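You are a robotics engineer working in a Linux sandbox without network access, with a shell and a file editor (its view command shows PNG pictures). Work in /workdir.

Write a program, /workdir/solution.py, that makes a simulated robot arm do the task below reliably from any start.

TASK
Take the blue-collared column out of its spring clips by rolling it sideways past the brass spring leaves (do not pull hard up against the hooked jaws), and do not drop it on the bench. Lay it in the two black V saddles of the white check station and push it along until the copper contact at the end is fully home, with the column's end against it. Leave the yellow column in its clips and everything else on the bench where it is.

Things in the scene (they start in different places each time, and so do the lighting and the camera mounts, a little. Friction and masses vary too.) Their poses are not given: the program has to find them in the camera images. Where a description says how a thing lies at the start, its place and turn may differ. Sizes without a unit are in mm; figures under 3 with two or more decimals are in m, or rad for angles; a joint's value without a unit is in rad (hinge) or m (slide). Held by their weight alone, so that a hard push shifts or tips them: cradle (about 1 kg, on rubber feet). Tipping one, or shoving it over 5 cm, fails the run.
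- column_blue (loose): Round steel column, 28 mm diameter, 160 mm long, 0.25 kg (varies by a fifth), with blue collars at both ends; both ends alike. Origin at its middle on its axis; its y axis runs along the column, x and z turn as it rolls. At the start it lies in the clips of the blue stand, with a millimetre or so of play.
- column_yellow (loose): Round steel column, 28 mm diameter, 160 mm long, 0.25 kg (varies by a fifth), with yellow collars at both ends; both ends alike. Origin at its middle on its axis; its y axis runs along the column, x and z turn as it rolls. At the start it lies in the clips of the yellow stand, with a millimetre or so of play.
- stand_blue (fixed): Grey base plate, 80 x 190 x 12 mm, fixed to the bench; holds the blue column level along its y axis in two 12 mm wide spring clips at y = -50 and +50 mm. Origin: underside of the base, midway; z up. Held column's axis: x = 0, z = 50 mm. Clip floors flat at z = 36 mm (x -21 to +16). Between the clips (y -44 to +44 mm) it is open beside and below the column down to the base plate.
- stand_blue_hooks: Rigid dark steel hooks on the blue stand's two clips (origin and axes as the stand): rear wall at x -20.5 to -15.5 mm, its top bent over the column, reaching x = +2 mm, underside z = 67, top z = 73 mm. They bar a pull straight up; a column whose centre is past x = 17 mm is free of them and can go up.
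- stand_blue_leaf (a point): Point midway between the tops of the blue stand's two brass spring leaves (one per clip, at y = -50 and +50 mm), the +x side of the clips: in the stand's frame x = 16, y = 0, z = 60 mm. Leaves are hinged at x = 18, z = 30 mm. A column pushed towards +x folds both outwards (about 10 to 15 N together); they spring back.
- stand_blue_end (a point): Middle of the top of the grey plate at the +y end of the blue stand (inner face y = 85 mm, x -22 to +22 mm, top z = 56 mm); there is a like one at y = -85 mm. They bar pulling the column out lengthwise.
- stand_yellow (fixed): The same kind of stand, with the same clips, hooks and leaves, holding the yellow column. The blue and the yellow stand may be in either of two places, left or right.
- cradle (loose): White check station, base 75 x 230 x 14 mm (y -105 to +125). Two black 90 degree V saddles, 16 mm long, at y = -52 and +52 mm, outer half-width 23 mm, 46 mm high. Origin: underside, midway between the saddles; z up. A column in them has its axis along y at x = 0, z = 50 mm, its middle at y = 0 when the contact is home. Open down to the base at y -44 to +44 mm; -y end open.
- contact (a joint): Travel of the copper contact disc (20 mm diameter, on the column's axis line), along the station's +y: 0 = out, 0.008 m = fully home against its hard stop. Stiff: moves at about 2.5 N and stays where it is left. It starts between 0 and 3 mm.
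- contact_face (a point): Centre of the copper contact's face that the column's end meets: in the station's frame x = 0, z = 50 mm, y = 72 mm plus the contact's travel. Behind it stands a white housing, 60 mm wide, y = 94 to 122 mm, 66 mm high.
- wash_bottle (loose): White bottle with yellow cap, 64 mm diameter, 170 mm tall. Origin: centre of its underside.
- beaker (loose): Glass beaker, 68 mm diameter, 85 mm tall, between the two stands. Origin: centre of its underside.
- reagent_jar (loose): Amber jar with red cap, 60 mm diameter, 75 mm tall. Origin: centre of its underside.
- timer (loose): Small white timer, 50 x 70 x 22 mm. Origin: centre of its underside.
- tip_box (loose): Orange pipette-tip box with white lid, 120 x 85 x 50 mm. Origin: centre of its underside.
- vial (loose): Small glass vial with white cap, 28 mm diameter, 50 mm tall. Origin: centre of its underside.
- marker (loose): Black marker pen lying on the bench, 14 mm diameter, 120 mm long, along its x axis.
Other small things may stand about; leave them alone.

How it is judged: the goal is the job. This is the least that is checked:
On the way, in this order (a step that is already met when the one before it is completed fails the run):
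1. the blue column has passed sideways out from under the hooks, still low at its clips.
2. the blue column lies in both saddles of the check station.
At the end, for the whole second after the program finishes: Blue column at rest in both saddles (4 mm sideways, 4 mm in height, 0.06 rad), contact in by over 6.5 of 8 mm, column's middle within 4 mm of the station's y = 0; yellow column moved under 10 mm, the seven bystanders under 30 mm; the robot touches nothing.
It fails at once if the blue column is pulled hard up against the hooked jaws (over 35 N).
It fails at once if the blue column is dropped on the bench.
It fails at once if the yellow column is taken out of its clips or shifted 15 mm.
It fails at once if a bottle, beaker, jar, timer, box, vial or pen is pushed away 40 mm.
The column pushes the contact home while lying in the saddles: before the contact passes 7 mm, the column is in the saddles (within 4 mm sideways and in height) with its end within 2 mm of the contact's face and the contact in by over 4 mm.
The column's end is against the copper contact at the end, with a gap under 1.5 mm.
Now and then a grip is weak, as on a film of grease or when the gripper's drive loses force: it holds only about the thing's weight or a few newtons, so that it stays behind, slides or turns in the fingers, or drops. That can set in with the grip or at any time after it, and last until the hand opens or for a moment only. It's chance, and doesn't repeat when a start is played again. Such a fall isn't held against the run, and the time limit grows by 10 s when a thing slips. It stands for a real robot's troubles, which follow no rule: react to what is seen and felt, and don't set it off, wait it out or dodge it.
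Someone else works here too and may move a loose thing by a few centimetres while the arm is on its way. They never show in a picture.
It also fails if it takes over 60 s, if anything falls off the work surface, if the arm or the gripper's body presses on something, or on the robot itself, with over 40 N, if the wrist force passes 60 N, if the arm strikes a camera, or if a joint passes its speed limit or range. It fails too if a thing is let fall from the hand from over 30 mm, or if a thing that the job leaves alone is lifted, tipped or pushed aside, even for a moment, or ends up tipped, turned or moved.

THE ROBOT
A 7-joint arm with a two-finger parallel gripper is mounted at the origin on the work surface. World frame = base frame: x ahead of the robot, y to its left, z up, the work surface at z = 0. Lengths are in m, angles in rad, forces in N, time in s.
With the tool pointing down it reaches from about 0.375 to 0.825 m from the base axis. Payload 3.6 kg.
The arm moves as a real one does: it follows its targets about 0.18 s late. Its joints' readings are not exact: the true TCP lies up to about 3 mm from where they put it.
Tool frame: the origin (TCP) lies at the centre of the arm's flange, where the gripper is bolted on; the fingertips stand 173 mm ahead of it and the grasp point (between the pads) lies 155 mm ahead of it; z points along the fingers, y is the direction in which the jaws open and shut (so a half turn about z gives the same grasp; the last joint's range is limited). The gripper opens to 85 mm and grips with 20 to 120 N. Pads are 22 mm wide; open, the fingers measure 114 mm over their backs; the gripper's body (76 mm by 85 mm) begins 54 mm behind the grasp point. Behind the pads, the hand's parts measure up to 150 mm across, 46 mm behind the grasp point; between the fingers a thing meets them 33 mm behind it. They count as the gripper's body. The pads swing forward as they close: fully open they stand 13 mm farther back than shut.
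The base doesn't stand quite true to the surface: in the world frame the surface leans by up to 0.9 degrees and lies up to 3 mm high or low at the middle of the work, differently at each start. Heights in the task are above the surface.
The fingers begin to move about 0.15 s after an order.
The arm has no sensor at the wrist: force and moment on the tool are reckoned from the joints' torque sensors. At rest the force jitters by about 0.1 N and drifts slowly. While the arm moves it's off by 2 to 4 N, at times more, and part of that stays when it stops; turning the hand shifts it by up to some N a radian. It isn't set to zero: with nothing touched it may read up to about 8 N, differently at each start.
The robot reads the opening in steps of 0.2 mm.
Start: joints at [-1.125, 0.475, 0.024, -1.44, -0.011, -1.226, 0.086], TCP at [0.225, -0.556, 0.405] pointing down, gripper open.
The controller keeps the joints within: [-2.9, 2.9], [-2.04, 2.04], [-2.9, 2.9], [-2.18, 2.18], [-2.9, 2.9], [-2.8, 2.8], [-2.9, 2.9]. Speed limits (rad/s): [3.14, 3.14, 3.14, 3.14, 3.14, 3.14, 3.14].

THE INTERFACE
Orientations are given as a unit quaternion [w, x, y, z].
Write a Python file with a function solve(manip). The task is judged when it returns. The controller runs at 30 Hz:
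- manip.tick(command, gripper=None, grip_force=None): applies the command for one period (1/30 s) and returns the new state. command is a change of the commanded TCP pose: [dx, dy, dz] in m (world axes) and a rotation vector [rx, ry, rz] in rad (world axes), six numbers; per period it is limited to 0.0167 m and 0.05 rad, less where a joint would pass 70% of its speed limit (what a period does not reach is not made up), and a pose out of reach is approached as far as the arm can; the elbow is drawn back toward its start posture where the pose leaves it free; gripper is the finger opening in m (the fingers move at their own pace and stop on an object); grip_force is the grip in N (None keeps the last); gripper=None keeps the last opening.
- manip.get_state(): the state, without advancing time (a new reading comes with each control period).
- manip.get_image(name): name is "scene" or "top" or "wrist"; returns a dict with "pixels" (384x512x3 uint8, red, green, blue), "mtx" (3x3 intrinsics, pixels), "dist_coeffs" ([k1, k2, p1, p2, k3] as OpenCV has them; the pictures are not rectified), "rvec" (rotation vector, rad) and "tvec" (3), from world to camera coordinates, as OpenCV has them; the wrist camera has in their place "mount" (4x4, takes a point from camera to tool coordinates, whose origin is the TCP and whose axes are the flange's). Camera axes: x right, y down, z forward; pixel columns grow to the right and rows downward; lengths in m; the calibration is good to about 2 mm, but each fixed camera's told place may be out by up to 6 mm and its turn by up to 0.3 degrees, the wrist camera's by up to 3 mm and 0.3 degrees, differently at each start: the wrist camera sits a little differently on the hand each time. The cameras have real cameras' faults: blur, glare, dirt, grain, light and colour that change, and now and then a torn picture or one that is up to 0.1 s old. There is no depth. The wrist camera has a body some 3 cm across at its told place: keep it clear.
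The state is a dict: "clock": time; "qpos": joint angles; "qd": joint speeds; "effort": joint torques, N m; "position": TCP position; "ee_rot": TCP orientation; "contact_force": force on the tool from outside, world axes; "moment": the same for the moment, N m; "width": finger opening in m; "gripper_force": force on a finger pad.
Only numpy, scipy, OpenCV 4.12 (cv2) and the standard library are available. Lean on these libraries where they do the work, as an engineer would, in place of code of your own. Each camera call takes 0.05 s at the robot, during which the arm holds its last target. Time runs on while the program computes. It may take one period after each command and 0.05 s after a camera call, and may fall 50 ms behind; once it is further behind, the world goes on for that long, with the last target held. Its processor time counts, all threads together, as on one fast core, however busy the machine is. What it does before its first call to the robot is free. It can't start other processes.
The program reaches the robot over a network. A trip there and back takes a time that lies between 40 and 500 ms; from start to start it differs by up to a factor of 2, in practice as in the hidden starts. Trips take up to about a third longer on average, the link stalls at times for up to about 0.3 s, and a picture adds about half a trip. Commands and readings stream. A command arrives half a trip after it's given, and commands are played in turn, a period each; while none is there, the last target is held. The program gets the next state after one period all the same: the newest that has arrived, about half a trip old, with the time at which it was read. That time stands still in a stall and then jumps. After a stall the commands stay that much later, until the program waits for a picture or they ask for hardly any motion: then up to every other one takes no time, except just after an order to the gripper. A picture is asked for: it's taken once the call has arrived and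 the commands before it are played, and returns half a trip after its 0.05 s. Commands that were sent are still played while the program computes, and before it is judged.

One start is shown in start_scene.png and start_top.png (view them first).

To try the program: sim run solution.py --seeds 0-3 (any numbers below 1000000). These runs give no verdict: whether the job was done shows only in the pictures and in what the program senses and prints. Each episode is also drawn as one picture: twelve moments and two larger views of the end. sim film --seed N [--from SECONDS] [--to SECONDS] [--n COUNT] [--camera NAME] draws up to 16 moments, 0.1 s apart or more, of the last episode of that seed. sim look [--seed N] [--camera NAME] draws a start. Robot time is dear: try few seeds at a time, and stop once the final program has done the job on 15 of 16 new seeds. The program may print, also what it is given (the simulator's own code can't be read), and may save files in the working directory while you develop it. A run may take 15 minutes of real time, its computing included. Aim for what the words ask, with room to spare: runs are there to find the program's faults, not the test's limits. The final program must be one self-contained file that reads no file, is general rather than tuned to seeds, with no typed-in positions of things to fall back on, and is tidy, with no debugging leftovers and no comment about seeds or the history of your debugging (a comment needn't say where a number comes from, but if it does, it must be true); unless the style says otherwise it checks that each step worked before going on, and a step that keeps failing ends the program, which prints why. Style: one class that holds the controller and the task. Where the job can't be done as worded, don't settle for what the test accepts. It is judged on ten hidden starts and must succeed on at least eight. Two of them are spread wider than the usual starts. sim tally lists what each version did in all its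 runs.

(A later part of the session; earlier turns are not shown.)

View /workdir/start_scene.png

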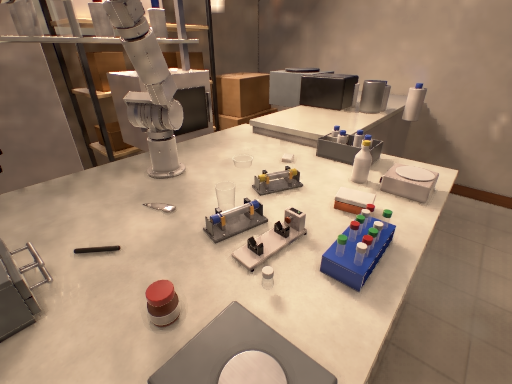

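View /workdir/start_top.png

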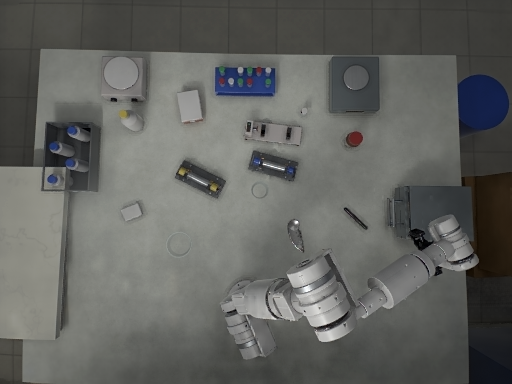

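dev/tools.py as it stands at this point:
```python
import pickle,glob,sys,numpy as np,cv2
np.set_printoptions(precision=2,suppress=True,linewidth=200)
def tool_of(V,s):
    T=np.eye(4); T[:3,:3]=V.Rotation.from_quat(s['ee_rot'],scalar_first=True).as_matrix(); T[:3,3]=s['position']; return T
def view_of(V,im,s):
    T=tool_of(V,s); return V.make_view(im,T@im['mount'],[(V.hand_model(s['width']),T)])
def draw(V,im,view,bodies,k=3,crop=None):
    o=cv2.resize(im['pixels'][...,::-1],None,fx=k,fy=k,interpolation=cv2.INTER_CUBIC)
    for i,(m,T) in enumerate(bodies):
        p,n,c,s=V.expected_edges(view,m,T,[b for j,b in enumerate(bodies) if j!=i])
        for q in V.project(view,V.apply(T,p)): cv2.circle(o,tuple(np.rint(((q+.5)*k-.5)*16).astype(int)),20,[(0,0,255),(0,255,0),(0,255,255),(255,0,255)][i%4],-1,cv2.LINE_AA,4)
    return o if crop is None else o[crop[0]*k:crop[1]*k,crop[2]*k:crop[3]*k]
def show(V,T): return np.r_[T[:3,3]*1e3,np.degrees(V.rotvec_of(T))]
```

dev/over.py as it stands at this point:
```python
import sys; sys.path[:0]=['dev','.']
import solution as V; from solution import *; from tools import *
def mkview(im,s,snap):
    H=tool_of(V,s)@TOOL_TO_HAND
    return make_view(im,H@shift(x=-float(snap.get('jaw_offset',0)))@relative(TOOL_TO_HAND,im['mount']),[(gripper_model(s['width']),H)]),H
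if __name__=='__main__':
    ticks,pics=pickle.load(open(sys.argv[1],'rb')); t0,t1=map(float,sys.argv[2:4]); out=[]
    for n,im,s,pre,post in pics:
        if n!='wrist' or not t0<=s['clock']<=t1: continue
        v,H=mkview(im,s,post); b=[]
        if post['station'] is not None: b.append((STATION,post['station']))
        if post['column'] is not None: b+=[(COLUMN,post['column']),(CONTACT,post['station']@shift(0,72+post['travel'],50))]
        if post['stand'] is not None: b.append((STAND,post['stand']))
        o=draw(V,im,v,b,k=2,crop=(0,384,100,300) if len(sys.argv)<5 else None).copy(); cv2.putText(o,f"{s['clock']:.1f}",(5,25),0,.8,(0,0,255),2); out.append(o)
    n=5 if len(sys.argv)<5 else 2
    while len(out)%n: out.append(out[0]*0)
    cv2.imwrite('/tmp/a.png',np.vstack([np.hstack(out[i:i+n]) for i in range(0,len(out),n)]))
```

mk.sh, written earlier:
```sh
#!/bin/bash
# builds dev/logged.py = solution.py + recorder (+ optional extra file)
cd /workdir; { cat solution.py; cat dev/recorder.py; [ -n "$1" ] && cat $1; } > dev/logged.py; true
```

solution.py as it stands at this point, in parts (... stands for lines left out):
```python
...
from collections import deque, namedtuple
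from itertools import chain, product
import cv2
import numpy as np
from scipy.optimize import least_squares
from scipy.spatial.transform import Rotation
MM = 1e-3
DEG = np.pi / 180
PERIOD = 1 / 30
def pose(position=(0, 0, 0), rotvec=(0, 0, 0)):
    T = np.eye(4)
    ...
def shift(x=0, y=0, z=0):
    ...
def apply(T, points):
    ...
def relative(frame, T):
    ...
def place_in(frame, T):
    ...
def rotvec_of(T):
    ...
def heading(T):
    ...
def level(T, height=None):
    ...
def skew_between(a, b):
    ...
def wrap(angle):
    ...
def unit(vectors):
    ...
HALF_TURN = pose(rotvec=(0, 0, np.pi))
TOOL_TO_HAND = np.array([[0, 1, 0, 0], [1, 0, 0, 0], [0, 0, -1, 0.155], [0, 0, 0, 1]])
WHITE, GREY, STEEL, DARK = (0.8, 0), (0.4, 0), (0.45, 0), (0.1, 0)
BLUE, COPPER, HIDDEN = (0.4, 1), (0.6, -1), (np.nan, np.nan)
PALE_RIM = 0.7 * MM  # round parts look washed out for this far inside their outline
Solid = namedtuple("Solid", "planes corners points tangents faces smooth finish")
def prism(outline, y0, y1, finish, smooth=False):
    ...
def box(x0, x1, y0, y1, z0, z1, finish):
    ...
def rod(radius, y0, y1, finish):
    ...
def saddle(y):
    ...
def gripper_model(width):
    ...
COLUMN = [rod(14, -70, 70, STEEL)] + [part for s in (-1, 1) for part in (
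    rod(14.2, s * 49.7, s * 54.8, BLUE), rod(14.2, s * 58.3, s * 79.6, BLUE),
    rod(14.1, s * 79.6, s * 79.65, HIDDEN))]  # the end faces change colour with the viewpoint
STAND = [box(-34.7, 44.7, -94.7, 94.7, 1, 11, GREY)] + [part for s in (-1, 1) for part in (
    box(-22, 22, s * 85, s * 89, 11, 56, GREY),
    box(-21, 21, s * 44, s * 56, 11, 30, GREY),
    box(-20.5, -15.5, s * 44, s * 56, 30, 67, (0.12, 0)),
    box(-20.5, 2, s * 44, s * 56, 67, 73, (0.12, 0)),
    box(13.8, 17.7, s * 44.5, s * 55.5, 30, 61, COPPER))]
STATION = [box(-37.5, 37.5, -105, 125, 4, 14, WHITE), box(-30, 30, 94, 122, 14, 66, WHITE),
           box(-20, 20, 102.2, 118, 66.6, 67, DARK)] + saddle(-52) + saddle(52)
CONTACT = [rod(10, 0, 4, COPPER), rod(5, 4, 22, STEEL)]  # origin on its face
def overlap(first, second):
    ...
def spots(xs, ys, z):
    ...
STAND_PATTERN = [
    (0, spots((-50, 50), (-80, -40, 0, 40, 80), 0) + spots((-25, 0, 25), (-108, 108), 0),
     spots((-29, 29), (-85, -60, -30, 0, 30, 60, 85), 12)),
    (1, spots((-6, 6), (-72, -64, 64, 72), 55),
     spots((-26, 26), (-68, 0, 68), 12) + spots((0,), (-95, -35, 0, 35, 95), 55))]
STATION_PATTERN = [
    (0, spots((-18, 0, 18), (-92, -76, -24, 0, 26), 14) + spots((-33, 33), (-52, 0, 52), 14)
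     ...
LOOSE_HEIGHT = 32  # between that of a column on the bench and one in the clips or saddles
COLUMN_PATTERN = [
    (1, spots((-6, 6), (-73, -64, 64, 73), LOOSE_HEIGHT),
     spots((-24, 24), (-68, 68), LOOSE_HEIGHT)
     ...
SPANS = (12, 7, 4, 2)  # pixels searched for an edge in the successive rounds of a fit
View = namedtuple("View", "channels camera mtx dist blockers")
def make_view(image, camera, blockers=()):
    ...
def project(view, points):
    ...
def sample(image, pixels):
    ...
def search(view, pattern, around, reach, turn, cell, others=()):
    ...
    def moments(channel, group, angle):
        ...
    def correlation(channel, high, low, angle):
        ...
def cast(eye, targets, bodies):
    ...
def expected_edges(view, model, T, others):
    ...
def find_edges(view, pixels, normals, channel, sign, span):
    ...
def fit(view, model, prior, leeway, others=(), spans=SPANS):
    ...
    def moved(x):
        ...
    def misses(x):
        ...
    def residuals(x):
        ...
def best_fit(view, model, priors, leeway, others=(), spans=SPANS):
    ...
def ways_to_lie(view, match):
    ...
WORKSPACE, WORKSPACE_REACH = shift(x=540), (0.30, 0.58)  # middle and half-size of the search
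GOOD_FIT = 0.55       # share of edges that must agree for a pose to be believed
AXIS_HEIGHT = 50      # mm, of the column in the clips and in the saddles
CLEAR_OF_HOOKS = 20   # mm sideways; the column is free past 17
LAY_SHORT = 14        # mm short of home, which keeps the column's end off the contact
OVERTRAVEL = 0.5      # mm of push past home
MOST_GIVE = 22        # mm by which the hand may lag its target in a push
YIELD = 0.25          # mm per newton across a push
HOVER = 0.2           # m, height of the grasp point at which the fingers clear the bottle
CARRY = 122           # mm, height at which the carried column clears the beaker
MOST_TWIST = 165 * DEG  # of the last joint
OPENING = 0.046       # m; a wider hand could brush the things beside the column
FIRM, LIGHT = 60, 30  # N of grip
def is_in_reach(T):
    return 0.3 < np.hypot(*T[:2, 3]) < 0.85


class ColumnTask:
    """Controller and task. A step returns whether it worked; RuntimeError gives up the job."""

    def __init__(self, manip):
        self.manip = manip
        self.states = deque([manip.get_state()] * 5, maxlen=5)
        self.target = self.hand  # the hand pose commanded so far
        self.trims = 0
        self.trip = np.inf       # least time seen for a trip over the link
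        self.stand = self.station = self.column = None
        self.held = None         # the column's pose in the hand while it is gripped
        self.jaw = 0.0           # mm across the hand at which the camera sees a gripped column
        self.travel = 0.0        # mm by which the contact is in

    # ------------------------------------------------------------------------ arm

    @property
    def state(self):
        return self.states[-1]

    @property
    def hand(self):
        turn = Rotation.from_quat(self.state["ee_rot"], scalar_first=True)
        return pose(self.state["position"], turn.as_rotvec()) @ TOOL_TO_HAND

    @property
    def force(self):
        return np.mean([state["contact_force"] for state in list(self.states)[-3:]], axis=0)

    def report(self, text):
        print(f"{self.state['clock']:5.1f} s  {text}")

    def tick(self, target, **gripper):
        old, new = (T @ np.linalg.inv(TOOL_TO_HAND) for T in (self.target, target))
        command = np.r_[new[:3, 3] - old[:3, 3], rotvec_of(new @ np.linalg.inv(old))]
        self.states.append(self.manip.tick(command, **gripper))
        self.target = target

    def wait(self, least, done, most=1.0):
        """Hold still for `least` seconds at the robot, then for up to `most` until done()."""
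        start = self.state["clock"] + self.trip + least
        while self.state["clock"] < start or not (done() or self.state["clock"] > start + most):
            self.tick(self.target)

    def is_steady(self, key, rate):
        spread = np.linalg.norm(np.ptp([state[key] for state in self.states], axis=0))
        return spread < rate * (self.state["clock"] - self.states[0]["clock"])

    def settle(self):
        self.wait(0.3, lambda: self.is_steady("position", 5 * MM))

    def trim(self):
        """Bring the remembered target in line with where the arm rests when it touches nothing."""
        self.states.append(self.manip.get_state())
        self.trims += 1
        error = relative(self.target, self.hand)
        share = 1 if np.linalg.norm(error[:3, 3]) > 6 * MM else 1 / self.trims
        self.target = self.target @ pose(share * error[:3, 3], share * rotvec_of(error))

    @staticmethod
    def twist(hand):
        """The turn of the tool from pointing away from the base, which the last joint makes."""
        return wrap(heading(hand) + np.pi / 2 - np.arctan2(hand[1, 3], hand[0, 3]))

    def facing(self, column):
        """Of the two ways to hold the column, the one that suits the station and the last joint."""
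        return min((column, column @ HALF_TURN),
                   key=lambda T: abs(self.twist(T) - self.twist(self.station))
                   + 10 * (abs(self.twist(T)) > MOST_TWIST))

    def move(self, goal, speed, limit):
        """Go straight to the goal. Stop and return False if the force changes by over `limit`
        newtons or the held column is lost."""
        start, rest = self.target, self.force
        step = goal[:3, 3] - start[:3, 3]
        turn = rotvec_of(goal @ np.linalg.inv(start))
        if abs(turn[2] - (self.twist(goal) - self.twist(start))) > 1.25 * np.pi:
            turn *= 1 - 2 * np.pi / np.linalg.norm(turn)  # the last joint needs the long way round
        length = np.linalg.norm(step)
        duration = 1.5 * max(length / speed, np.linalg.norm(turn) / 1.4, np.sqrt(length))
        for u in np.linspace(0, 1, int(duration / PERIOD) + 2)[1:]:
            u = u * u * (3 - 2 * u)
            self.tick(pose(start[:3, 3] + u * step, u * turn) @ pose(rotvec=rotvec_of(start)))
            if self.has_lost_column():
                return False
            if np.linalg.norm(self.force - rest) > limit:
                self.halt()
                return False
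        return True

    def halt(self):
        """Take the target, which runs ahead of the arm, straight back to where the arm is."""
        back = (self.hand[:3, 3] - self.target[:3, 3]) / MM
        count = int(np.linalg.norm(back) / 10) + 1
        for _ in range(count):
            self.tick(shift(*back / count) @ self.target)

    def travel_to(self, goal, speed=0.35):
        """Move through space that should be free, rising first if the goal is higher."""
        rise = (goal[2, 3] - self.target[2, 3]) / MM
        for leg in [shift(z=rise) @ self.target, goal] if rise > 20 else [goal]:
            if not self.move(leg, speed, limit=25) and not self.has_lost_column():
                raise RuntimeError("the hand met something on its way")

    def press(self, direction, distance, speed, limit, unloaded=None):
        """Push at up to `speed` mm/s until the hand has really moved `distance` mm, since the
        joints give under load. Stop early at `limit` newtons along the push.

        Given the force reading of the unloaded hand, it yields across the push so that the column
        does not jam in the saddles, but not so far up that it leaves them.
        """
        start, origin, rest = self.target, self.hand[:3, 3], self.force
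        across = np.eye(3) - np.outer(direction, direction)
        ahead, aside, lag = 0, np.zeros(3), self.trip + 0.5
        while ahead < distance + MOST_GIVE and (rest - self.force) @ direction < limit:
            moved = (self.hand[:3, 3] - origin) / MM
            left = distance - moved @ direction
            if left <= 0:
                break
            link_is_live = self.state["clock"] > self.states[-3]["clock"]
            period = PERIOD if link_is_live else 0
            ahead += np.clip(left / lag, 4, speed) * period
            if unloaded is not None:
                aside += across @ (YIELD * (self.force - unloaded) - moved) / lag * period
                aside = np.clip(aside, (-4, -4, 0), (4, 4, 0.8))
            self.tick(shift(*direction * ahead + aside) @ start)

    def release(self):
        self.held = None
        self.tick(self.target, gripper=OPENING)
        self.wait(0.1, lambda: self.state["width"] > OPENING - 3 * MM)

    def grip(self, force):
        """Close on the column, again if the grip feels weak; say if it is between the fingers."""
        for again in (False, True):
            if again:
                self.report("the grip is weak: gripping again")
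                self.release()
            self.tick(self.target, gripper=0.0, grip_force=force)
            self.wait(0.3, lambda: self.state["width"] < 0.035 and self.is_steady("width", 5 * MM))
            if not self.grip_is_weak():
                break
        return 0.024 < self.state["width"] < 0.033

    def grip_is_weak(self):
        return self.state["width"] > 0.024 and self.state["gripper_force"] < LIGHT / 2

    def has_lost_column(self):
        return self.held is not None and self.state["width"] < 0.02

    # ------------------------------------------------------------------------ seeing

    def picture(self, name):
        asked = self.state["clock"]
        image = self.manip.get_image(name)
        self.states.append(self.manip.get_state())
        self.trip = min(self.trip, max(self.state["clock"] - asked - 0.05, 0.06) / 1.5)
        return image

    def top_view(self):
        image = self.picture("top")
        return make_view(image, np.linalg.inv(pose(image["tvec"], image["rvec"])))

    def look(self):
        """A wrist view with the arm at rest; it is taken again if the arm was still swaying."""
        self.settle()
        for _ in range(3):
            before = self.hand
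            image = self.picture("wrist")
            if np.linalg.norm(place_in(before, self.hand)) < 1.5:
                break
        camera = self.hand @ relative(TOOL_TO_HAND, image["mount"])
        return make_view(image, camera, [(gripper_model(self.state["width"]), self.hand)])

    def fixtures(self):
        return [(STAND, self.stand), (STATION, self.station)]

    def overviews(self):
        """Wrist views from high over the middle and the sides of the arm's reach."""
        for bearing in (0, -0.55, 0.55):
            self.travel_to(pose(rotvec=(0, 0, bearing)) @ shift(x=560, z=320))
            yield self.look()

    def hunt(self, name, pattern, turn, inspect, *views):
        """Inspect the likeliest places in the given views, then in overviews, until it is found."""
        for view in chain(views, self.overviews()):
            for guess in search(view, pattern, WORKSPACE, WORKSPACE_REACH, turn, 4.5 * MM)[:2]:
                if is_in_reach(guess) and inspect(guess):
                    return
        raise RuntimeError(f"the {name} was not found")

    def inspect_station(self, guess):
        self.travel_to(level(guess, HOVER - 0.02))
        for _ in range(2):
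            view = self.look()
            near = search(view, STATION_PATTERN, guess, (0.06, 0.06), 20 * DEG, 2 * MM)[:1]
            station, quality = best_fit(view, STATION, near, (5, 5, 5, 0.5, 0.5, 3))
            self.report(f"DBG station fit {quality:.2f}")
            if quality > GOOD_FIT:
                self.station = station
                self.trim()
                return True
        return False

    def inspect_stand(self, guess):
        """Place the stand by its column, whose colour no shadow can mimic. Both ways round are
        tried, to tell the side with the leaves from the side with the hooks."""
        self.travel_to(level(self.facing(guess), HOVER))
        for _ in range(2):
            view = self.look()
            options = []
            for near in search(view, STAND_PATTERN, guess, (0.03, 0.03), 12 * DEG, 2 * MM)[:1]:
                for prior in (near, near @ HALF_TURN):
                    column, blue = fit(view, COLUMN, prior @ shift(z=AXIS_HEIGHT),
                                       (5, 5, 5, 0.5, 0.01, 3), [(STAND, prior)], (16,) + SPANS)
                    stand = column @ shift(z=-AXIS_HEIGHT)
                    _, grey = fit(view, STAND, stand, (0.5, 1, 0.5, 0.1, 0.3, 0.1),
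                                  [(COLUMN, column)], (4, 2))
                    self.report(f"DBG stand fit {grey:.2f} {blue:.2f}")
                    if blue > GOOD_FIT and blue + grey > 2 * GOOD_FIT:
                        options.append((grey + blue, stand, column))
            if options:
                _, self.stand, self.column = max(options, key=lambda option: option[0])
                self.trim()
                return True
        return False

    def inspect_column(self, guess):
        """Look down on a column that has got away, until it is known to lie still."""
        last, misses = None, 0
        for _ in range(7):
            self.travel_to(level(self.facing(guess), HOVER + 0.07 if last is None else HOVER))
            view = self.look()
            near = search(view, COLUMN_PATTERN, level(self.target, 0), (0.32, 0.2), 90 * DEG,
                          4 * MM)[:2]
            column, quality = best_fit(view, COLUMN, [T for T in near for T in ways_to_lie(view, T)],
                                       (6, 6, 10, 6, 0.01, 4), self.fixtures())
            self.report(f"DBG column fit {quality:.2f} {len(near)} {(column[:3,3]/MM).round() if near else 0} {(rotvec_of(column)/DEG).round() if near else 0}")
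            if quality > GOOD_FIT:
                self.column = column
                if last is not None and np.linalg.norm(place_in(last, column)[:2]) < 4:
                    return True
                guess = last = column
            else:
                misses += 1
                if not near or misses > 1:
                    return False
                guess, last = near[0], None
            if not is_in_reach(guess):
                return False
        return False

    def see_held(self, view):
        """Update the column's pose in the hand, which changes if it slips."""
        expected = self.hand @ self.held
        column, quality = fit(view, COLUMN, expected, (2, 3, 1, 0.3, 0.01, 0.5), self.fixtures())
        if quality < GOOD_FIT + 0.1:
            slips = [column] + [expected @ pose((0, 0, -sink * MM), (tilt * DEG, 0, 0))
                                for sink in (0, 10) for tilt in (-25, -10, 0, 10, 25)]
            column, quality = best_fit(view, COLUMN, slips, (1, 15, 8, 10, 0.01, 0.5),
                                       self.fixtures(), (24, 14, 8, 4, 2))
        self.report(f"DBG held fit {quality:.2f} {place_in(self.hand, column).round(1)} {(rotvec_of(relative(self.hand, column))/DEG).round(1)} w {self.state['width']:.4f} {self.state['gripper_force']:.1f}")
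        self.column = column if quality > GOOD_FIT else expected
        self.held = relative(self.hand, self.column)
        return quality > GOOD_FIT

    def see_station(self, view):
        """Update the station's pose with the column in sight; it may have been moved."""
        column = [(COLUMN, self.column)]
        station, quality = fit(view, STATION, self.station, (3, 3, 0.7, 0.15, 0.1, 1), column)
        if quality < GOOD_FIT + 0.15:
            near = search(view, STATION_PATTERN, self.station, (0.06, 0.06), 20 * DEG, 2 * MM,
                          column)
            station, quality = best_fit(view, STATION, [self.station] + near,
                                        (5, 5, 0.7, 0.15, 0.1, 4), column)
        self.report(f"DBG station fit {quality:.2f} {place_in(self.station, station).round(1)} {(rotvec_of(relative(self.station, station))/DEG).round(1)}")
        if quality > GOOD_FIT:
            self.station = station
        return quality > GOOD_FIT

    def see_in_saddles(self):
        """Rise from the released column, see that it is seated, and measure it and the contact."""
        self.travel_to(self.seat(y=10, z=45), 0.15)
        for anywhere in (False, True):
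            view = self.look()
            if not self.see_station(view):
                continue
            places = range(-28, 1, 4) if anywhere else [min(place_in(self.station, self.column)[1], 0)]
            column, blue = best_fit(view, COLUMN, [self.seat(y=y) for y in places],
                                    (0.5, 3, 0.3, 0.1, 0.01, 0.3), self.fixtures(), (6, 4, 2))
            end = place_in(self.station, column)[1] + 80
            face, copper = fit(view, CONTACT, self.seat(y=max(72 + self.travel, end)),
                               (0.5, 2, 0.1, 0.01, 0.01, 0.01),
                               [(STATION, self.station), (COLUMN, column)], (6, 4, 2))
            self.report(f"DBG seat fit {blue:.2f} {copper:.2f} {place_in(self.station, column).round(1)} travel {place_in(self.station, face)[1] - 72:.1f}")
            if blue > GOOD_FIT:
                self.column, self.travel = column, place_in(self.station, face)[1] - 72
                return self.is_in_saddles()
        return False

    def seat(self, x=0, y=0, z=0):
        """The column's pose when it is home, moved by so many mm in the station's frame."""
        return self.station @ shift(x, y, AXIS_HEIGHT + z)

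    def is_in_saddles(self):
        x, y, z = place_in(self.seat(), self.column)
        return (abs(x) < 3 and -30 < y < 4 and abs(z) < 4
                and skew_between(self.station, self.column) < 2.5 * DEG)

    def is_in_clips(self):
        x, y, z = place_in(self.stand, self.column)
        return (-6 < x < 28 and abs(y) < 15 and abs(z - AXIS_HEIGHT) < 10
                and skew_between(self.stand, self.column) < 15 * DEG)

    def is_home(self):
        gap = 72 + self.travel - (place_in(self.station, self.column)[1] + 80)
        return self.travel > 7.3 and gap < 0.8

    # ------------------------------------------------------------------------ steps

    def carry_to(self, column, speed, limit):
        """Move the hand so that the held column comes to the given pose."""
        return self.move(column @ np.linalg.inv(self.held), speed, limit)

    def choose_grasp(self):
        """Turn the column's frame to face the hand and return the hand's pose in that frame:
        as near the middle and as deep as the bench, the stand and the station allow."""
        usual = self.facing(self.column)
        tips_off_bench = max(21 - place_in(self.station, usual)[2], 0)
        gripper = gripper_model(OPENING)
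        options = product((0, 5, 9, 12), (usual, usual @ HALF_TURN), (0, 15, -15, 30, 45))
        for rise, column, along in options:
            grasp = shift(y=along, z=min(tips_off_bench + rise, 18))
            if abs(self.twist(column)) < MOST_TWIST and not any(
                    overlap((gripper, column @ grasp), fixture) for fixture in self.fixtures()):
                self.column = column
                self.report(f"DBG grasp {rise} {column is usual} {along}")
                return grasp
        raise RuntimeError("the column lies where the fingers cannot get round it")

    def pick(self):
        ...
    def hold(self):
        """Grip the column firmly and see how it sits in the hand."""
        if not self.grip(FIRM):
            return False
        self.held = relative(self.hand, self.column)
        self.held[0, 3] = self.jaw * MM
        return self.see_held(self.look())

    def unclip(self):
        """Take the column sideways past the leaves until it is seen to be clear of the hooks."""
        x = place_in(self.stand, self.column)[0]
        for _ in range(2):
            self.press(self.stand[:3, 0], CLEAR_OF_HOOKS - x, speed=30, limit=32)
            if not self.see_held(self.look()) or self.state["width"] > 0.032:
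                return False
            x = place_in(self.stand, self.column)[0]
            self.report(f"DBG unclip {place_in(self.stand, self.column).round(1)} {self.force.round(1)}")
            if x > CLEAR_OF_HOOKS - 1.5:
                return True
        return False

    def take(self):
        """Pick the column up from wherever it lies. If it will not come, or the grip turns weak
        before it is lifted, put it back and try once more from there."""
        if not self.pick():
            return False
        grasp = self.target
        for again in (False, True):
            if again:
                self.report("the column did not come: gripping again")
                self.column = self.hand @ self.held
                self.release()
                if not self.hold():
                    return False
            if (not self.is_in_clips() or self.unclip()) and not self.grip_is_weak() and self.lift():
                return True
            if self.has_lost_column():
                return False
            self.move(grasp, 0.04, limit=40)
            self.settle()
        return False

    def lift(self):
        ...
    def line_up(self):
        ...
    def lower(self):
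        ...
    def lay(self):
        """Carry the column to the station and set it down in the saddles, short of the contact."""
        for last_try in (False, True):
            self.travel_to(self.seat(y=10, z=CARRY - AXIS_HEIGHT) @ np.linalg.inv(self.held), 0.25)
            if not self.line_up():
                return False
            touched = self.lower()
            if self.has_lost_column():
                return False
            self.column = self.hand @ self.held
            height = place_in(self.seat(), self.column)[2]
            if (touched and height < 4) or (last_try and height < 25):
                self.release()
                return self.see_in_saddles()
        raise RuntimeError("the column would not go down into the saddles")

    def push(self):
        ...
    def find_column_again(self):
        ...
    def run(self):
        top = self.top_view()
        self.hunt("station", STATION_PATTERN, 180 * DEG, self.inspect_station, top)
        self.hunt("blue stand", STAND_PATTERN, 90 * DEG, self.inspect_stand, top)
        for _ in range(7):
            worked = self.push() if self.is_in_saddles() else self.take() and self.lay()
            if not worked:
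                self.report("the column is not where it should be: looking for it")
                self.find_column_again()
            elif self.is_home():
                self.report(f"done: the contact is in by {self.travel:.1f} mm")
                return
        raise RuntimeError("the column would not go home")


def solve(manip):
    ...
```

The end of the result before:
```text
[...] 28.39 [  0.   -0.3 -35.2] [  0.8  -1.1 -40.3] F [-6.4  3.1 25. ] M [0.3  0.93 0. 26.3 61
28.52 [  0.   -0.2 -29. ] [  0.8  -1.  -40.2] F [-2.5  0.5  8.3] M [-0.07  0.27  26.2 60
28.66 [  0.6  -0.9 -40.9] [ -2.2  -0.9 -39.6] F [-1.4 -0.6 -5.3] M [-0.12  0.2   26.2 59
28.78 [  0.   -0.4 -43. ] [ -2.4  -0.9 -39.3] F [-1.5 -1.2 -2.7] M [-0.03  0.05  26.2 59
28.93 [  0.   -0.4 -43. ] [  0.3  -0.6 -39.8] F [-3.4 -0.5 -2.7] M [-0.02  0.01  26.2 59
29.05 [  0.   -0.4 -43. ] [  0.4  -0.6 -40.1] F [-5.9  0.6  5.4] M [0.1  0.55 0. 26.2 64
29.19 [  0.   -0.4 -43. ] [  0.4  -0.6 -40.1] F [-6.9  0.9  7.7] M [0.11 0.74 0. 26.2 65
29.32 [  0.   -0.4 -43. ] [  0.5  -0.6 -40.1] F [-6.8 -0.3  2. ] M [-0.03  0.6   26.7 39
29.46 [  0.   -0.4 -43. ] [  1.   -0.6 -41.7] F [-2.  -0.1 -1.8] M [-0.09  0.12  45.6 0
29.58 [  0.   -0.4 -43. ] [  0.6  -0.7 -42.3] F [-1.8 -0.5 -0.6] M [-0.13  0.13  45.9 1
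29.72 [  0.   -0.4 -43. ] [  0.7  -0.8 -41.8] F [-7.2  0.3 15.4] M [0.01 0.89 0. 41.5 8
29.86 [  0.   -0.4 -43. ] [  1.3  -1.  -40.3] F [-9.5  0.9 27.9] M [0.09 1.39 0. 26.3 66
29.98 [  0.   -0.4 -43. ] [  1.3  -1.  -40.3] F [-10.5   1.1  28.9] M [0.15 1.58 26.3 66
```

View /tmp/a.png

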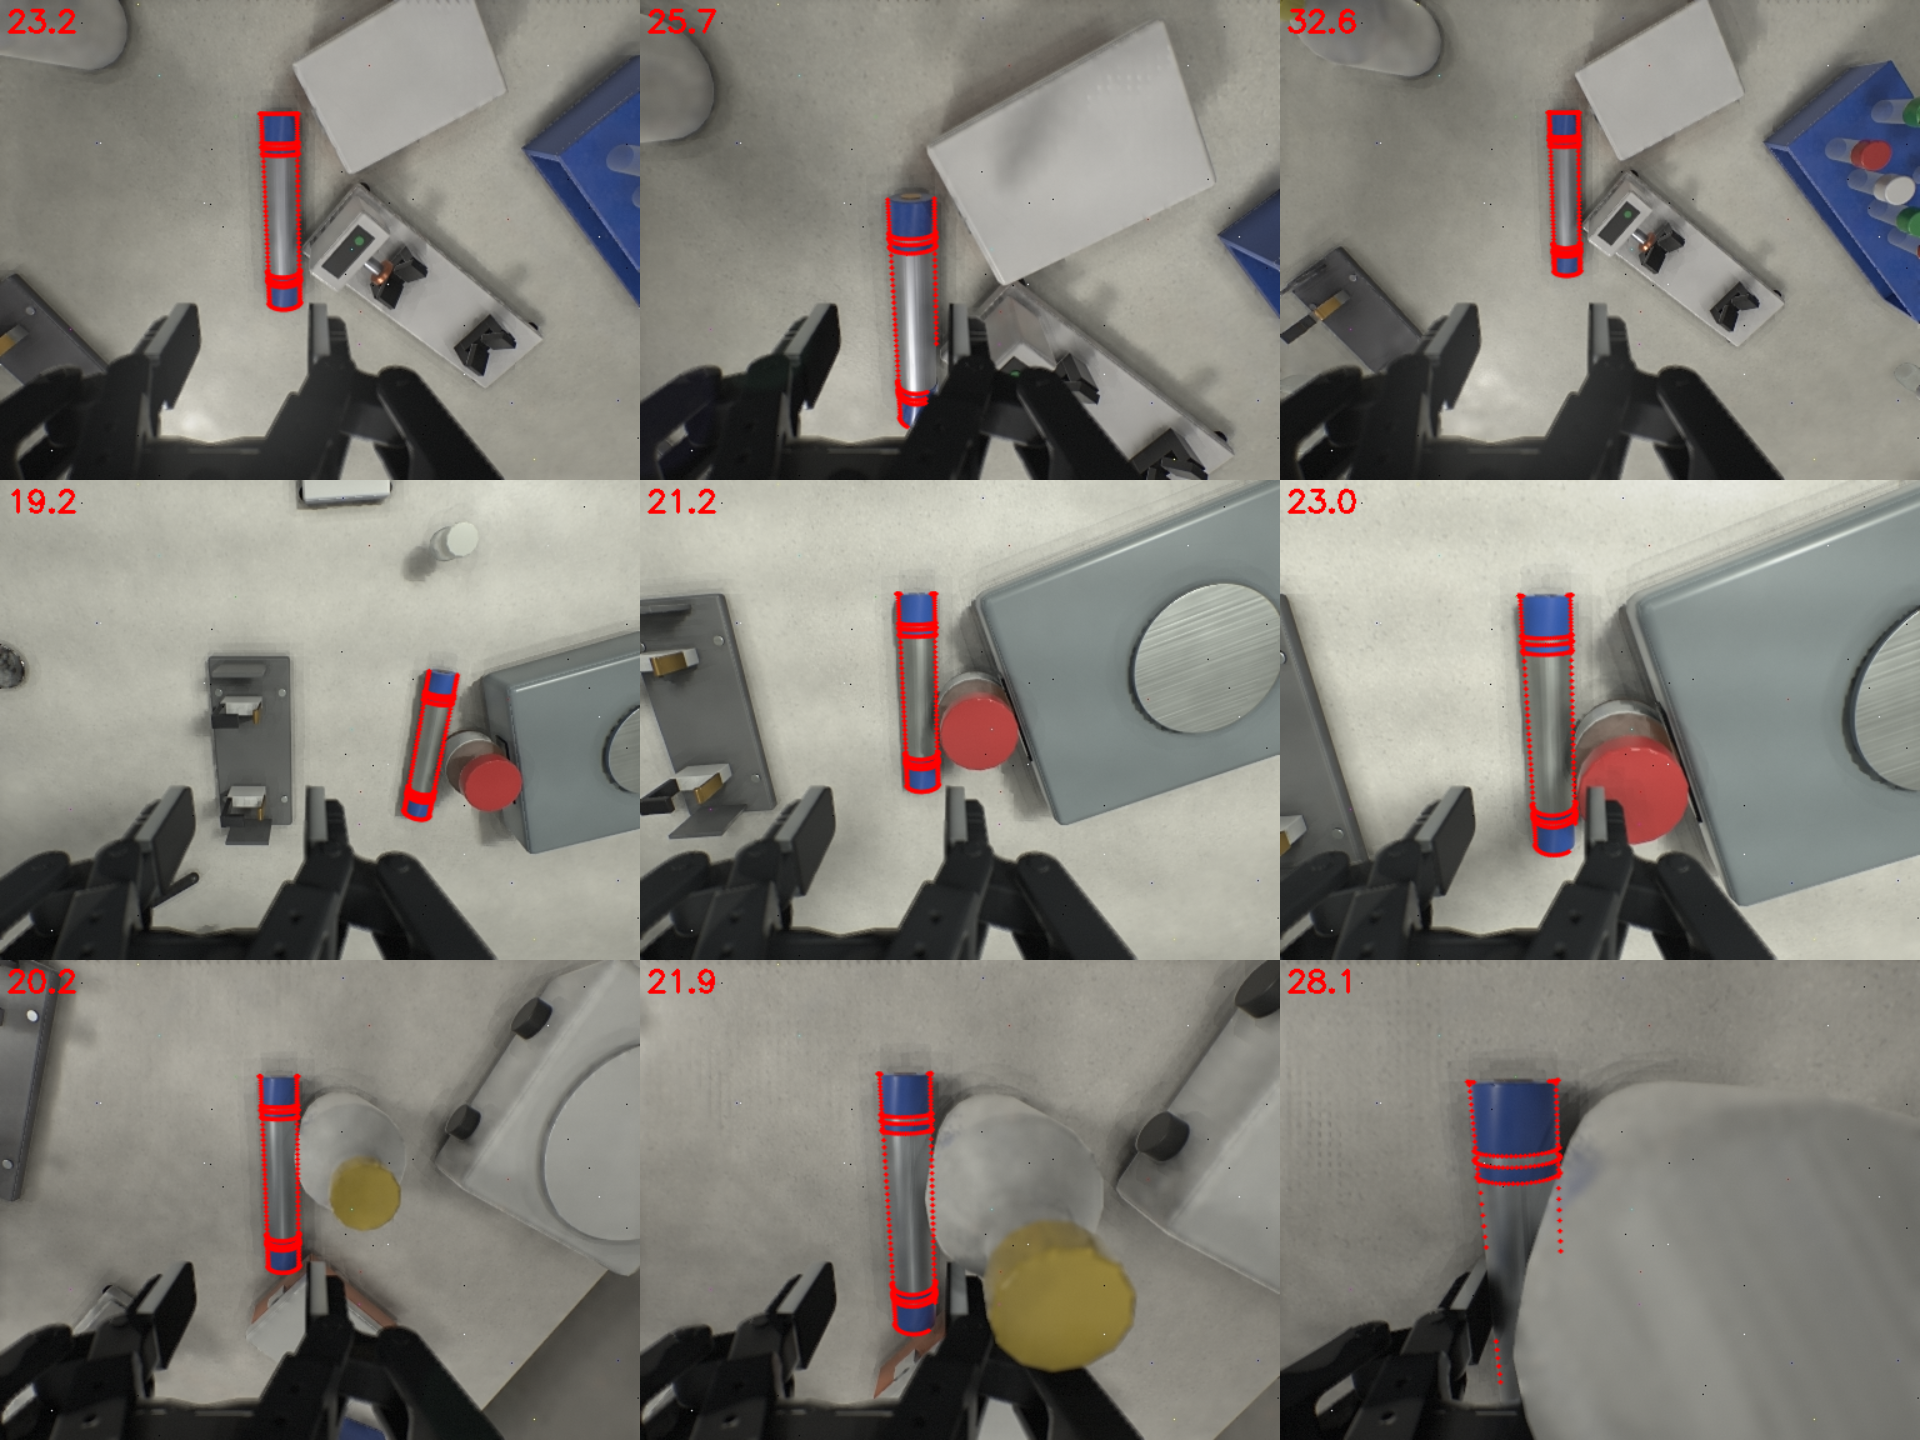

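```bash
cd /workdir; cat > dev/t9.py <<'E'
import sys; sys.path[:0]=['dev','.']
import solution as V; from solution import *; from tools import *; from over import mkview
FOOT=np.array(spots([s*x for s in(-1,1) for x in range(24,66,4)],range(-22,23,4),0))
def clutter(view,T,z):
    px=project(view,apply(level(T,z),FOOT))[None]
    b,c=[cv2.GaussianBlur(i,(0,0),1.0) for i in view.channels]
    e=np.hypot(cv2.Sobel(b,-1,1,0),cv2.Sobel(b,-1,0,1))/8*10+np.abs(c)*2
    return np.nanmean(np.minimum(sample(e,px),.5))
for f,t in (('21671537',23.2),('21675886',21.2),('21688291',20.2),('21668600',20.2),('21670246',23.2),('21670763',21.7),('21681747',18.3),('21683316',19.7),('21629905',21.8),('21628213',20.7)):
    ticks,pics=pickle.load(open(f'data/run_{f}.pkl','rb'))
    n,im,s,pre,post=min(pics,key=lambda p:abs(p[2]['clock']-t)); v,H=mkview(im,s,post); K=post['column']
    if K[:3,1]@H[:3,1]<0: K=K@HALF_TURN
    print(f,np.array([clutter(v,K@shift(y=d),K[2,3]) for d in range(-45,46,15)]))
E
python3 dev/t9.py
```

```text
21671537 [0.19 0.2  0.19 0.19 0.18 0.16 0.14]
21675886 [0.33 0.33 0.31 0.29 0.26 0.24 0.23]
21688291 [0.17 0.2  0.21 0.2  0.15 0.12 0.12]
21668600 [0.1  0.1  0.1  0.1  0.16 0.21 0.25]
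21670246 [0.29 0.31 0.31 0.32 0.32 0.34 0.34]
21670763 [0.2  0.18 0.16 0.15 0.15 0.16 0.17]
21681747 [0.18 0.14 0.12 0.1  0.11 0.15 0.17]
21683316 [0.11 0.11 0.14 0.17 0.19 0.19 0.19]
21629905 [0.1  0.09 0.08 0.09 0.09 0.08 0.08]
21628213 [0.17 0.16 0.15 0.15 0.15 0.16 0.16]
```

```bash
cd /workdir; python3 - <<'E'
s=open('solution.py').read()
def rep(a,b):
    global s
    assert s.count(a)==1,a
    s=s.replace(a,b)
def block(a,b,new):
    global s
    i=s.index(a); j=s.index(b,i); s=s[:i]+new+s[j:]
rep('''        """Go straight to the goal. Stop and return False if the force changes by over `limit`
        newtons or the held column is lost."""
        start, rest = self.target, self.force
''','''        """Go straight to the goal. Stop and return False if the load on the hand grows past
        `limit` newtons or the held column is lost."""
        start, limit = self.target, max(limit, self.load + 8)
''')
rep("if np.linalg.norm(self.force - rest) > limit:","if self.load > limit:")
rep('''    def report(self''','''    @property
    def load(self):
        return np.linalg.norm(self.force - self.unloaded)

    def report(self''')
rep("        self.trims = 0\n","        self.trims = 0           # how often the target has been checked against the arm\n        self.unloaded = self.force  # what the force reads when nothing is touched\n")
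rep('''    def look(self):
        """A wrist view with the arm at rest; it is taken again if the arm was still swaying."""
        self.settle()
''','''    def look(self, touching=False):
        """A wrist view with the arm at rest; it is taken again if the arm was still swaying."""
        self.settle()
        if not touching:
            self.unloaded = self.force
''')
rep("        return self.see_held(self.look())","        return self.see_held(self.look(touching=True))")
rep("if not self.see_held(self.look()) or","if not self.see_held(self.look(touching=True)) or")
block("    def choose_grasp(","    def hold(",'''    def choose_grasp(self, blocked):
        """Turn the column's frame to face the hand and return the hand's pose in that frame: as
        deep and as near the middle as the bench, the fixtures and the blocked spots allow."""
        usual = self.facing(self.column)
        tips_off_bench = max(21 - place_in(self.station, usual)[2], 0)
        gripper = gripper_model(OPENING)
        options = product((0, 5, 9, 12), (usual, usual @ HALF_TURN), (0, 15, -15, 30, 45))
        for rise, column, along in options:
            grasp = shift(y=along, z=min(tips_off_bench + rise, 18))
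            hand = column @ grasp
            if (abs(self.twist(hand)) < MOST_TWIST
                    and all(abs(place_in(hand, spot)[1]) > 25 for spot in blocked)
                    and not any(overlap((gripper, hand), fixture) for fixture in self.fixtures())):
                self.column = column
                self.report(f"DBG grasp {rise} {column is usual} {along}")
                return grasp
        raise RuntimeError("the column lies where the fingers cannot get round it")

    def pick(self):
        """Grip the column, after a second look from just above it. If the hand meets something
        on its way down, try another spot along the column."""
        clipped, blocked = self.is_in_clips(), []
        self.tick(self.target, gripper=OPENING)
        while len(blocked) < (1 if clipped else 3):
            grasp = self.choose_grasp(blocked)
            if not clipped:
                self.travel_to(level(self.column @ grasp, HOVER))
            self.travel_to(level(self.column @ grasp, self.station[2, 3] + 0.115), 0.2)
            column, quality = fit(self.look(), COLUMN, self.column, (3, 3, 1.5, 0.3, 0.01, 0.5),
                                  self.fixtures())
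            self.report(f"DBG pick fit {quality:.2f} {place_in(self.column, column).round(1)} err {place_in(self.target, self.hand).round(1)}")
            if quality < GOOD_FIT:
                return False
            if clipped:
                self.stand = column @ relative(self.column, self.stand)
            self.column = column
            self.trim()
            if self.move(column @ grasp, 0.08 if clipped else 0.03, limit=9):
                self.settle()
                return self.hold()
            self.report("the hand met something beside the column")
            blocked.append(column @ grasp)
        return False

''')
rep("        grasp = self.target\n","        grasp, column = self.target, self.column\n")
rep("                self.column = self.hand @ self.held\n                self.release()","                self.column = column\n                self.release()")
block("    def is_home(","    # ------------------------------------------------------------------------ steps",'''    def is_home(self, travel_before):
        """The column touches the contact, which is seen to be in or has stopped all but there."""
        gap = 72 + self.travel - (place_in(self.station, self.column)[1] + 80)
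        return gap < 0.8 and (self.travel > 7.3 or min(self.travel, travel_before) > 6.9)

''')
block("        for _ in range(7):\n            worked","def solve",'''        setbacks = pushes = 0
        while setbacks < 4 and pushes < 5:
            travel_before = self.travel
            if self.is_in_saddles():
                pushes += 1
                worked = self.push()
            else:
                worked = self.take() and self.lay()
            if not worked:
                setbacks += 1
                self.report("the column is not where it should be: looking for it")
                self.find_column_again()
            elif self.is_home(travel_before):
                self.report(f"done: the contact is in by {self.travel:.1f} mm")
                return
        raise RuntimeError("the contact would not go home" if pushes == 5 else
                           "the column could not be brought into the saddles")


''')
open('solution.py','w').write(s)
E
cat > dev/inject2.py <<'E'

import zlib as _z
_S={'done':False}
_cg=ColumnTask.choose_grasp
def _choose(self,b):
    g=_cg(self,b)
    return shift(y=_S['mode'][2]) if self.is_in_clips() else g
ColumnTask.choose_grasp=_choose
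def HOOK(r,c,k):
    t=r.task
    if 'mode' not in _S: _S['mode']=MODES[_z.crc32(r.pics[0][1]['rvec'].tobytes())%len(MODES)]; print('INJECT',_S['mode'])
    if _S.get('close'):
        _S['close']-=1
        if _S['close']==0 and t.held is not None: k=dict(k,gripper=0.0)
    if _S['done'] or t.held is None: return c,k
    w,n,_=_S['mode']; p=place_in(t.stand,t.hand)
    if p[2]>115 and np.hypot(*p[:2])>50:
        _S['done']=True; _S['close']=n; k=dict(k,gripper=w); t.report(f'INJECT slip')
    return c,k
MODES=[(.0279,25,12),(.0279,25,-12),(.029,2,8),(.029,2,-8),(.0281,10,5),(.029,2,0)]
E
dev/mk.sh dev/inject2.py; time sim run dev/logged.py --seeds 220-225 > /tmp/o.txt; grep -vE "station fit|stand fit|grip 0|printed" /tmp/o.txt
```

```text
seed 220: stopped at 60.00 s: out of time (60.0 s, 4.72 s of it while the program computed)
  peaks (forces smoothed over 0.04 s; joint_speed as a share of its limit): {'wrist_N': 15.09, 'joint_speed': 0.56}
    INJECT (0.0281, 10, 5)
      6.6 s  DBG grasp 0 True 0
      8.2 s  DBG pick fit 0.72 [-0.3 -0.9  0.4] err [-0.8  0.9 -0.8]
     10.9 s  DBG held fit 0.74 [-0.8 -4.   1. ] [ 3.9  0.  -0.1] w 0.0263 58.9
     13.5 s  DBG held fit 0.90 [-1. -4.  1.] [ 4.   0.  -0.3] w 0.0263 60.2
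     13.5 s  DBG unclip [21.1 -2.8 51.6] [-13.4   6.5   8.5]
     15.4 s  INJECT slip
     17.0 s  the column is not where it should be: looking for it
     19.2 s  DBG column fit 0.34 2 [ 443. -175.   -3.] [  2.  -0. -13.]
     21.5 s  DBG column fit 0.80 2 [ 516. -149.    8.] [-0. -0. 52.]
     23.9 s  DBG column fit 0.22 2 [456. -42.  51.] [2. 0. 6.]
     28.2 s  DBG column fit 0.21 2 [448. -43.  30.] [17.  1. 10.]
     31.7 s  DBG column fit 0.77 2 [ 518. -148.    8.] [   1.   -2. -128.]
     35.3 s  DBG column fit 0.20 2 [457. -43.  49.] [2. 0. 5.]
     38.6 s  DBG column fit 0.80 2 [ 517. -148.    8.] [   0.   -1. -128.]
     41.6 s  DBG column fit 0.24 2 [455. -44.  34.] [10.  0.  6.]
     45.6 s  DBG column fit 0.82 2 [ 518. -148.    9.] [  -0.    0. -128.]
     49.1 s  DBG column fit 0.23 2 [456. -42.  53.] [2. 0. 6.]
     55.3 s  DBG column fit 0.25 2 [445. -44.  36.] [11.  1. 16.]
     58.9 s  DBG column fit 0.58 2 [ 523. -144.   33.] [   9.  -11. -121.]
    /workdir/data/run_21713960.pkl trip 0.04
seed 221: ran (32.67 s, 1.25 s of it while the program computed)
  peaks (forces smoothed over 0.04 s; joint_speed as a share of its limit): {'wrist_N': 14.39, 'joint_speed': 0.33}; upsets: ['cradle was moved 17 mm at 2.7 s']
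    INJECT (0.0279, 25, -12)
      7.1 s  DBG grasp 0 True 0
      9.3 s  DBG pick fit 0.83 [0.6 0.1 0.7] err [ 0.3 -0.8 -0.2]
     11.9 s  DBG held fit 0.79 [-0.4 11.3  0.2] [-0.1  0.  -0.4] w 0.0263 58.8
     13.9 s  DBG held fit 0.84 [-1.3 11.   0.6] [ 0.   0.  -0.2] w 0.0263 59.2
     13.9 s  DBG unclip [20.8  3.4 50.6] [-8.4  2.8  4.2]
     15.8 s  INJECT slip
     18.2 s  DBG held fit 0.79 [ -0.3  16.5 -17. ] [-24.6   0.1  -0. ] w 0.0260 59.3
     20.0 s  DBG held fit 0.80 [ -0.2  16.4 -17.2] [-24.6   0.1   0.2] w 0.0260 59.3
     22.9 s  DBG lower [  0.5 -13.2   1. ] 10.5
     25.5 s  DBG seat fit 0.74 0.78 [ -0.2 -12.8  50. ] travel 2.4
     29.7 s  DBG pushed [ 1.6 -7.4 10.2] [-0.1  0.5 -0.2]
     31.2 s  DBG seat fit 0.76 0.84 [-0.1  0.4 50. ] travel 7.9
     31.2 s  done: the contact is in by 7.9 mm
    /workdir/data/run_21707050.pkl trip 0.04
seed 222: ran (55.07 s, 1.66 s of it while the program computed)
  peaks (forces smoothed over 0.04 s; joint_speed as a share of its limit): {'wrist_N': 15.7, 'joint_speed': 0.23}; upsets: ['cradle was moved 31 mm at 3.1 s']
    INJECT (0.0279, 25, 12)
      6.7 s  DBG grasp 0 True 0
      8.4 s  DBG pick fit 0.78 [ 0.1 -0.7  0.4] err [-0.8 -0.2 -0.4]
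     11.1 s  DBG held fit 0.80 [  2.5 -12.4   0.5] [ 0.  -0.1  0. ] w 0.0263 58.8
     12.9 s  DBG held fit 0.84 [  2.3 -12.3   0.7] [ 0.1 -0.1 -0. ] w 0.0263 59.7
     12.9 s  DBG unclip [21.4 -4.6 51.8] [-8.4 -7.6  7.8]
     14.8 s  INJECT slip
     16.6 s  the column is not where it should be: looking for it
     19.4 s  DBG column fit 0.82 2 [643. -64.  11.] [-0. -0.  8.]
     21.5 s  DBG column fit 0.78 2 [643. -63.  15.] [0. 0. 8.]
     21.9 s  DBG grasp 0 True -15
     23.8 s  DBG pick fit 0.78 [-0.4 -0.9  0.3] err [-0.1 -0.7  0.2]
     29.9 s  DBG held fit 0.72 [ 1.2 15.1 -7.6] [0.1 0.  0.8] w 0.0260 59.5
     33.1 s  DBG held fit 0.85 [ 1.6 15.2 -7.3] [0.1 0.  0.9] w 0.0260 58.9
     34.8 s  DBG held fit 0.80 [ 1.6 15.2 -7.4] [0.  0.  0.9] w 0.0260 58.9
     37.9 s  DBG lower [ -0.  -14.2  -0. ] -0.2
     38.5 s  DBG lower [ -0.3 -14.3  -0.6] 10.7
     40.7 s  DBG seat fit 0.79 0.74 [ -0.1 -14.2  50. ] travel 1.1
     44.7 s  DBG pushed [ 3.5 -0.5 -4.2] [-0.2  0.6  0.8]
     47.0 s  DBG seat fit 0.46 0.13 [-0.1  2.3 49.8] travel 11.8
     47.5 s  DBG seat fit 0.82 0.62 [-0.2 -6.3 49.8] travel 1.1
     52.0 s  DBG pushed [ 3.6 -8.6  7.9] [-0.3  0.5 -0.4]
     53.6 s  DBG seat fit 0.82 0.87 [-0.2  0.2 49.7] travel 7.8
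     53.6 s  done: the contact is in by 7.8 mm
    /workdir/data/run_21714099.pkl trip 0.05
seed 223: ran (31.67 s, 1.14 s of it while the program computed)
  peaks (forces smoothed over 0.04 s; joint_speed as a share of its limit): {'wrist_N': 18.69, 'joint_speed': 0.18}; upsets: ['cradle was moved 23 mm at 2.8 s']
    INJECT (0.029, 2, -8)
      6.6 s  DBG grasp 0 True 0
      8.4 s  DBG pick fit 0.86 [ 0.3 -0.7  0.5] err [-1.4  0.  -0.9]
     11.4 s  DBG held fit 0.82 [0.6 7.9 0.6] [ 0.1  0.  -0.2] w 0.0263 58.8
     13.3 s  DBG held fit 0.80 [0.1 7.8 0.8] [ 0.2  0.  -0.2] w 0.0263 59.7
     13.3 s  DBG unclip [21.8 -3.6 51.2] [-10.8   4.7   8.7]
     15.6 s  INJECT slip
     17.6 s  DBG held fit 0.85 [  0.6   7.9 -22.9] [-1.  0. -0.] w 0.0239 58.4
     19.3 s  DBG held fit 0.84 [  0.6   7.9 -22.9] [-0.9  0.   0. ] w 0.0239 58.3
     22.2 s  DBG lower [ -0.2 -14.6  -0.1] 2.1
     24.2 s  DBG seat fit 0.81 0.71 [ -0.2 -14.5  50. ] travel 0.1
     28.5 s  DBG pushed [-1.2 -8.4  7.3] [-0.2  0.5 -0.2]
     30.2 s  DBG seat fit 0.84 0.84 [-0.2  0.4 49.9] travel 8.0
     30.2 s  done: the contact is in by 8.0 mm
    /workdir/data/run_21707202.pkl trip 0.044
seed 224: ran (31.8 s, 1.15 s of it while the program computed)
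  peaks (forces smoothed over 0.04 s; joint_speed as a share of its limit): {'wrist_N': 20.7, 'joint_speed': 0.16}
    INJECT (0.029, 2, 8)
      7.3 s  DBG grasp 0 True 0
      8.8 s  DBG pick fit 0.86 [-0.2 -1.9 -0.3] err [0.1 0.4 0. ]
     11.6 s  DBG held fit 0.84 [ 2.2 -9.2  0.5] [ 0.1  0.  -0.2] w 0.0263 58.8
     13.7 s  DBG held fit 0.81 [ 2.3 -9.1  0.7] [ 0.1  0.  -0.1] w 0.0263 59.5
     13.7 s  DBG unclip [21.8 -3.3 50.1] [-9.6  4.2 11.6]
     15.7 s  INJECT slip
     17.9 s  DBG held fit 0.90 [  2.1  -8.8 -21.7] [ 2.1  0.  -0.2] w 0.0244 58.8
     19.6 s  DBG held fit 0.92 [  2.1  -8.8 -21.7] [ 2.1  0.  -0.3] w 0.0244 58.8
     22.7 s  DBG lower [  0.3 -13.9   0.2] 5.2
     24.2 s  DBG seat fit 0.82 0.66 [ -0.1 -14.7  50. ] travel 2.2
     28.4 s  DBG pushed [-0.3 -3.9 -4.9] [-0.4  0.7  0.4]
     30.4 s  DBG seat fit 0.82 0.74 [-0.   0.1 49.8] travel 7.8
     30.4 s  done: the contact is in by 7.8 mm
    /workdir/data/run_21716015.pkl trip 0.078
seed 225: ran (48.69 s, 1.32 s of it while the program computed)
  peaks (forces smoothed over 0.04 s; joint_speed as a share of its limit): {'wrist_N': 14.44, 'joint_speed': 0.28}; upsets: ['cradle was moved 20 mm at 2.8 s']
    INJECT (0.029, 2, 8)
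      8.7 s  DBG grasp 0 True 0
     10.1 s  DBG pick fit 0.74 [ 1.  -0.8  0. ] err [-0.3 -0.4 -0.1]
     12.8 s  DBG held fit 0.79 [ 2.2 -7.6 -0.1] [-0.  -0.  -0.4] w 0.0263 58.8
     14.7 s  DBG held fit 0.85 [ 2.1 -7.6 -0.6] [ 0.  -0.  -0.3] w 0.0263 60.0
     14.7 s  DBG unclip [22.1  3.2 49.9] [-8.9  8.4  7.9]
     16.8 s  INJECT slip
     18.3 s  the column is not where it should be: looking for it
     20.9 s  DBG column fit 0.79 2 [548. 159.  12.] [-2.  0.  0.]
     23.1 s  DBG column fit 0.76 2 [548. 158.  12.] [ 0. -0.  0.]
     23.4 s  DBG grasp 0 True 0
     24.9 s  DBG pick fit 0.72 [ 0.4 -1.   0.2] err [0.2 0.1 0.2]
     31.1 s  DBG held fit 0.71 [ 2.1 -0.9 -7.7] [-0.   0.1 -0. ] w 0.0260 59.5
     35.0 s  DBG held fit 0.84 [ 2.1 -0.6 -7. ] [ 0.1  0.1 -0.1] w 0.0260 59.1
     36.2 s  DBG held fit 0.79 [ 2.1 -0.6 -7.3] [ 0.1  0.1 -0.1] w 0.0260 59.1
     39.2 s  DBG lower [ -0.  -14.1   0.1] 3.9
     41.2 s  DBG seat fit 0.75 0.63 [ -0.1 -14.1  50. ] travel 0.0
     45.7 s  DBG pushed [ 2.3 -8.2  9. ] [-0.2  0.5 -0.2]
     47.2 s  DBG seat fit 0.81 0.66 [-0.1  0.3 49.9] travel 7.8
     47.2 s  done: the contact is in by 7.8 mm
    /workdir/data/run_21719960.pkl trip 0.061
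seed 220 drawn, picture: /workdir/pics/film_44_220.png
seed 221 drawn, picture: /workdir/pics/film_44_221.png
seed 222 drawn, picture: /workdir/pics/film_44_222.png
seed 223 drawn, picture: /workdir/pics/film_44_223.png
seed 224 drawn, picture: /workdir/pics/film_44_224.png
seed 225 drawn, picture: /workdir/pics/film_44_225.png
6 run

real	3m52.238s
user	0m0.062s
sys	0m0.008s
```

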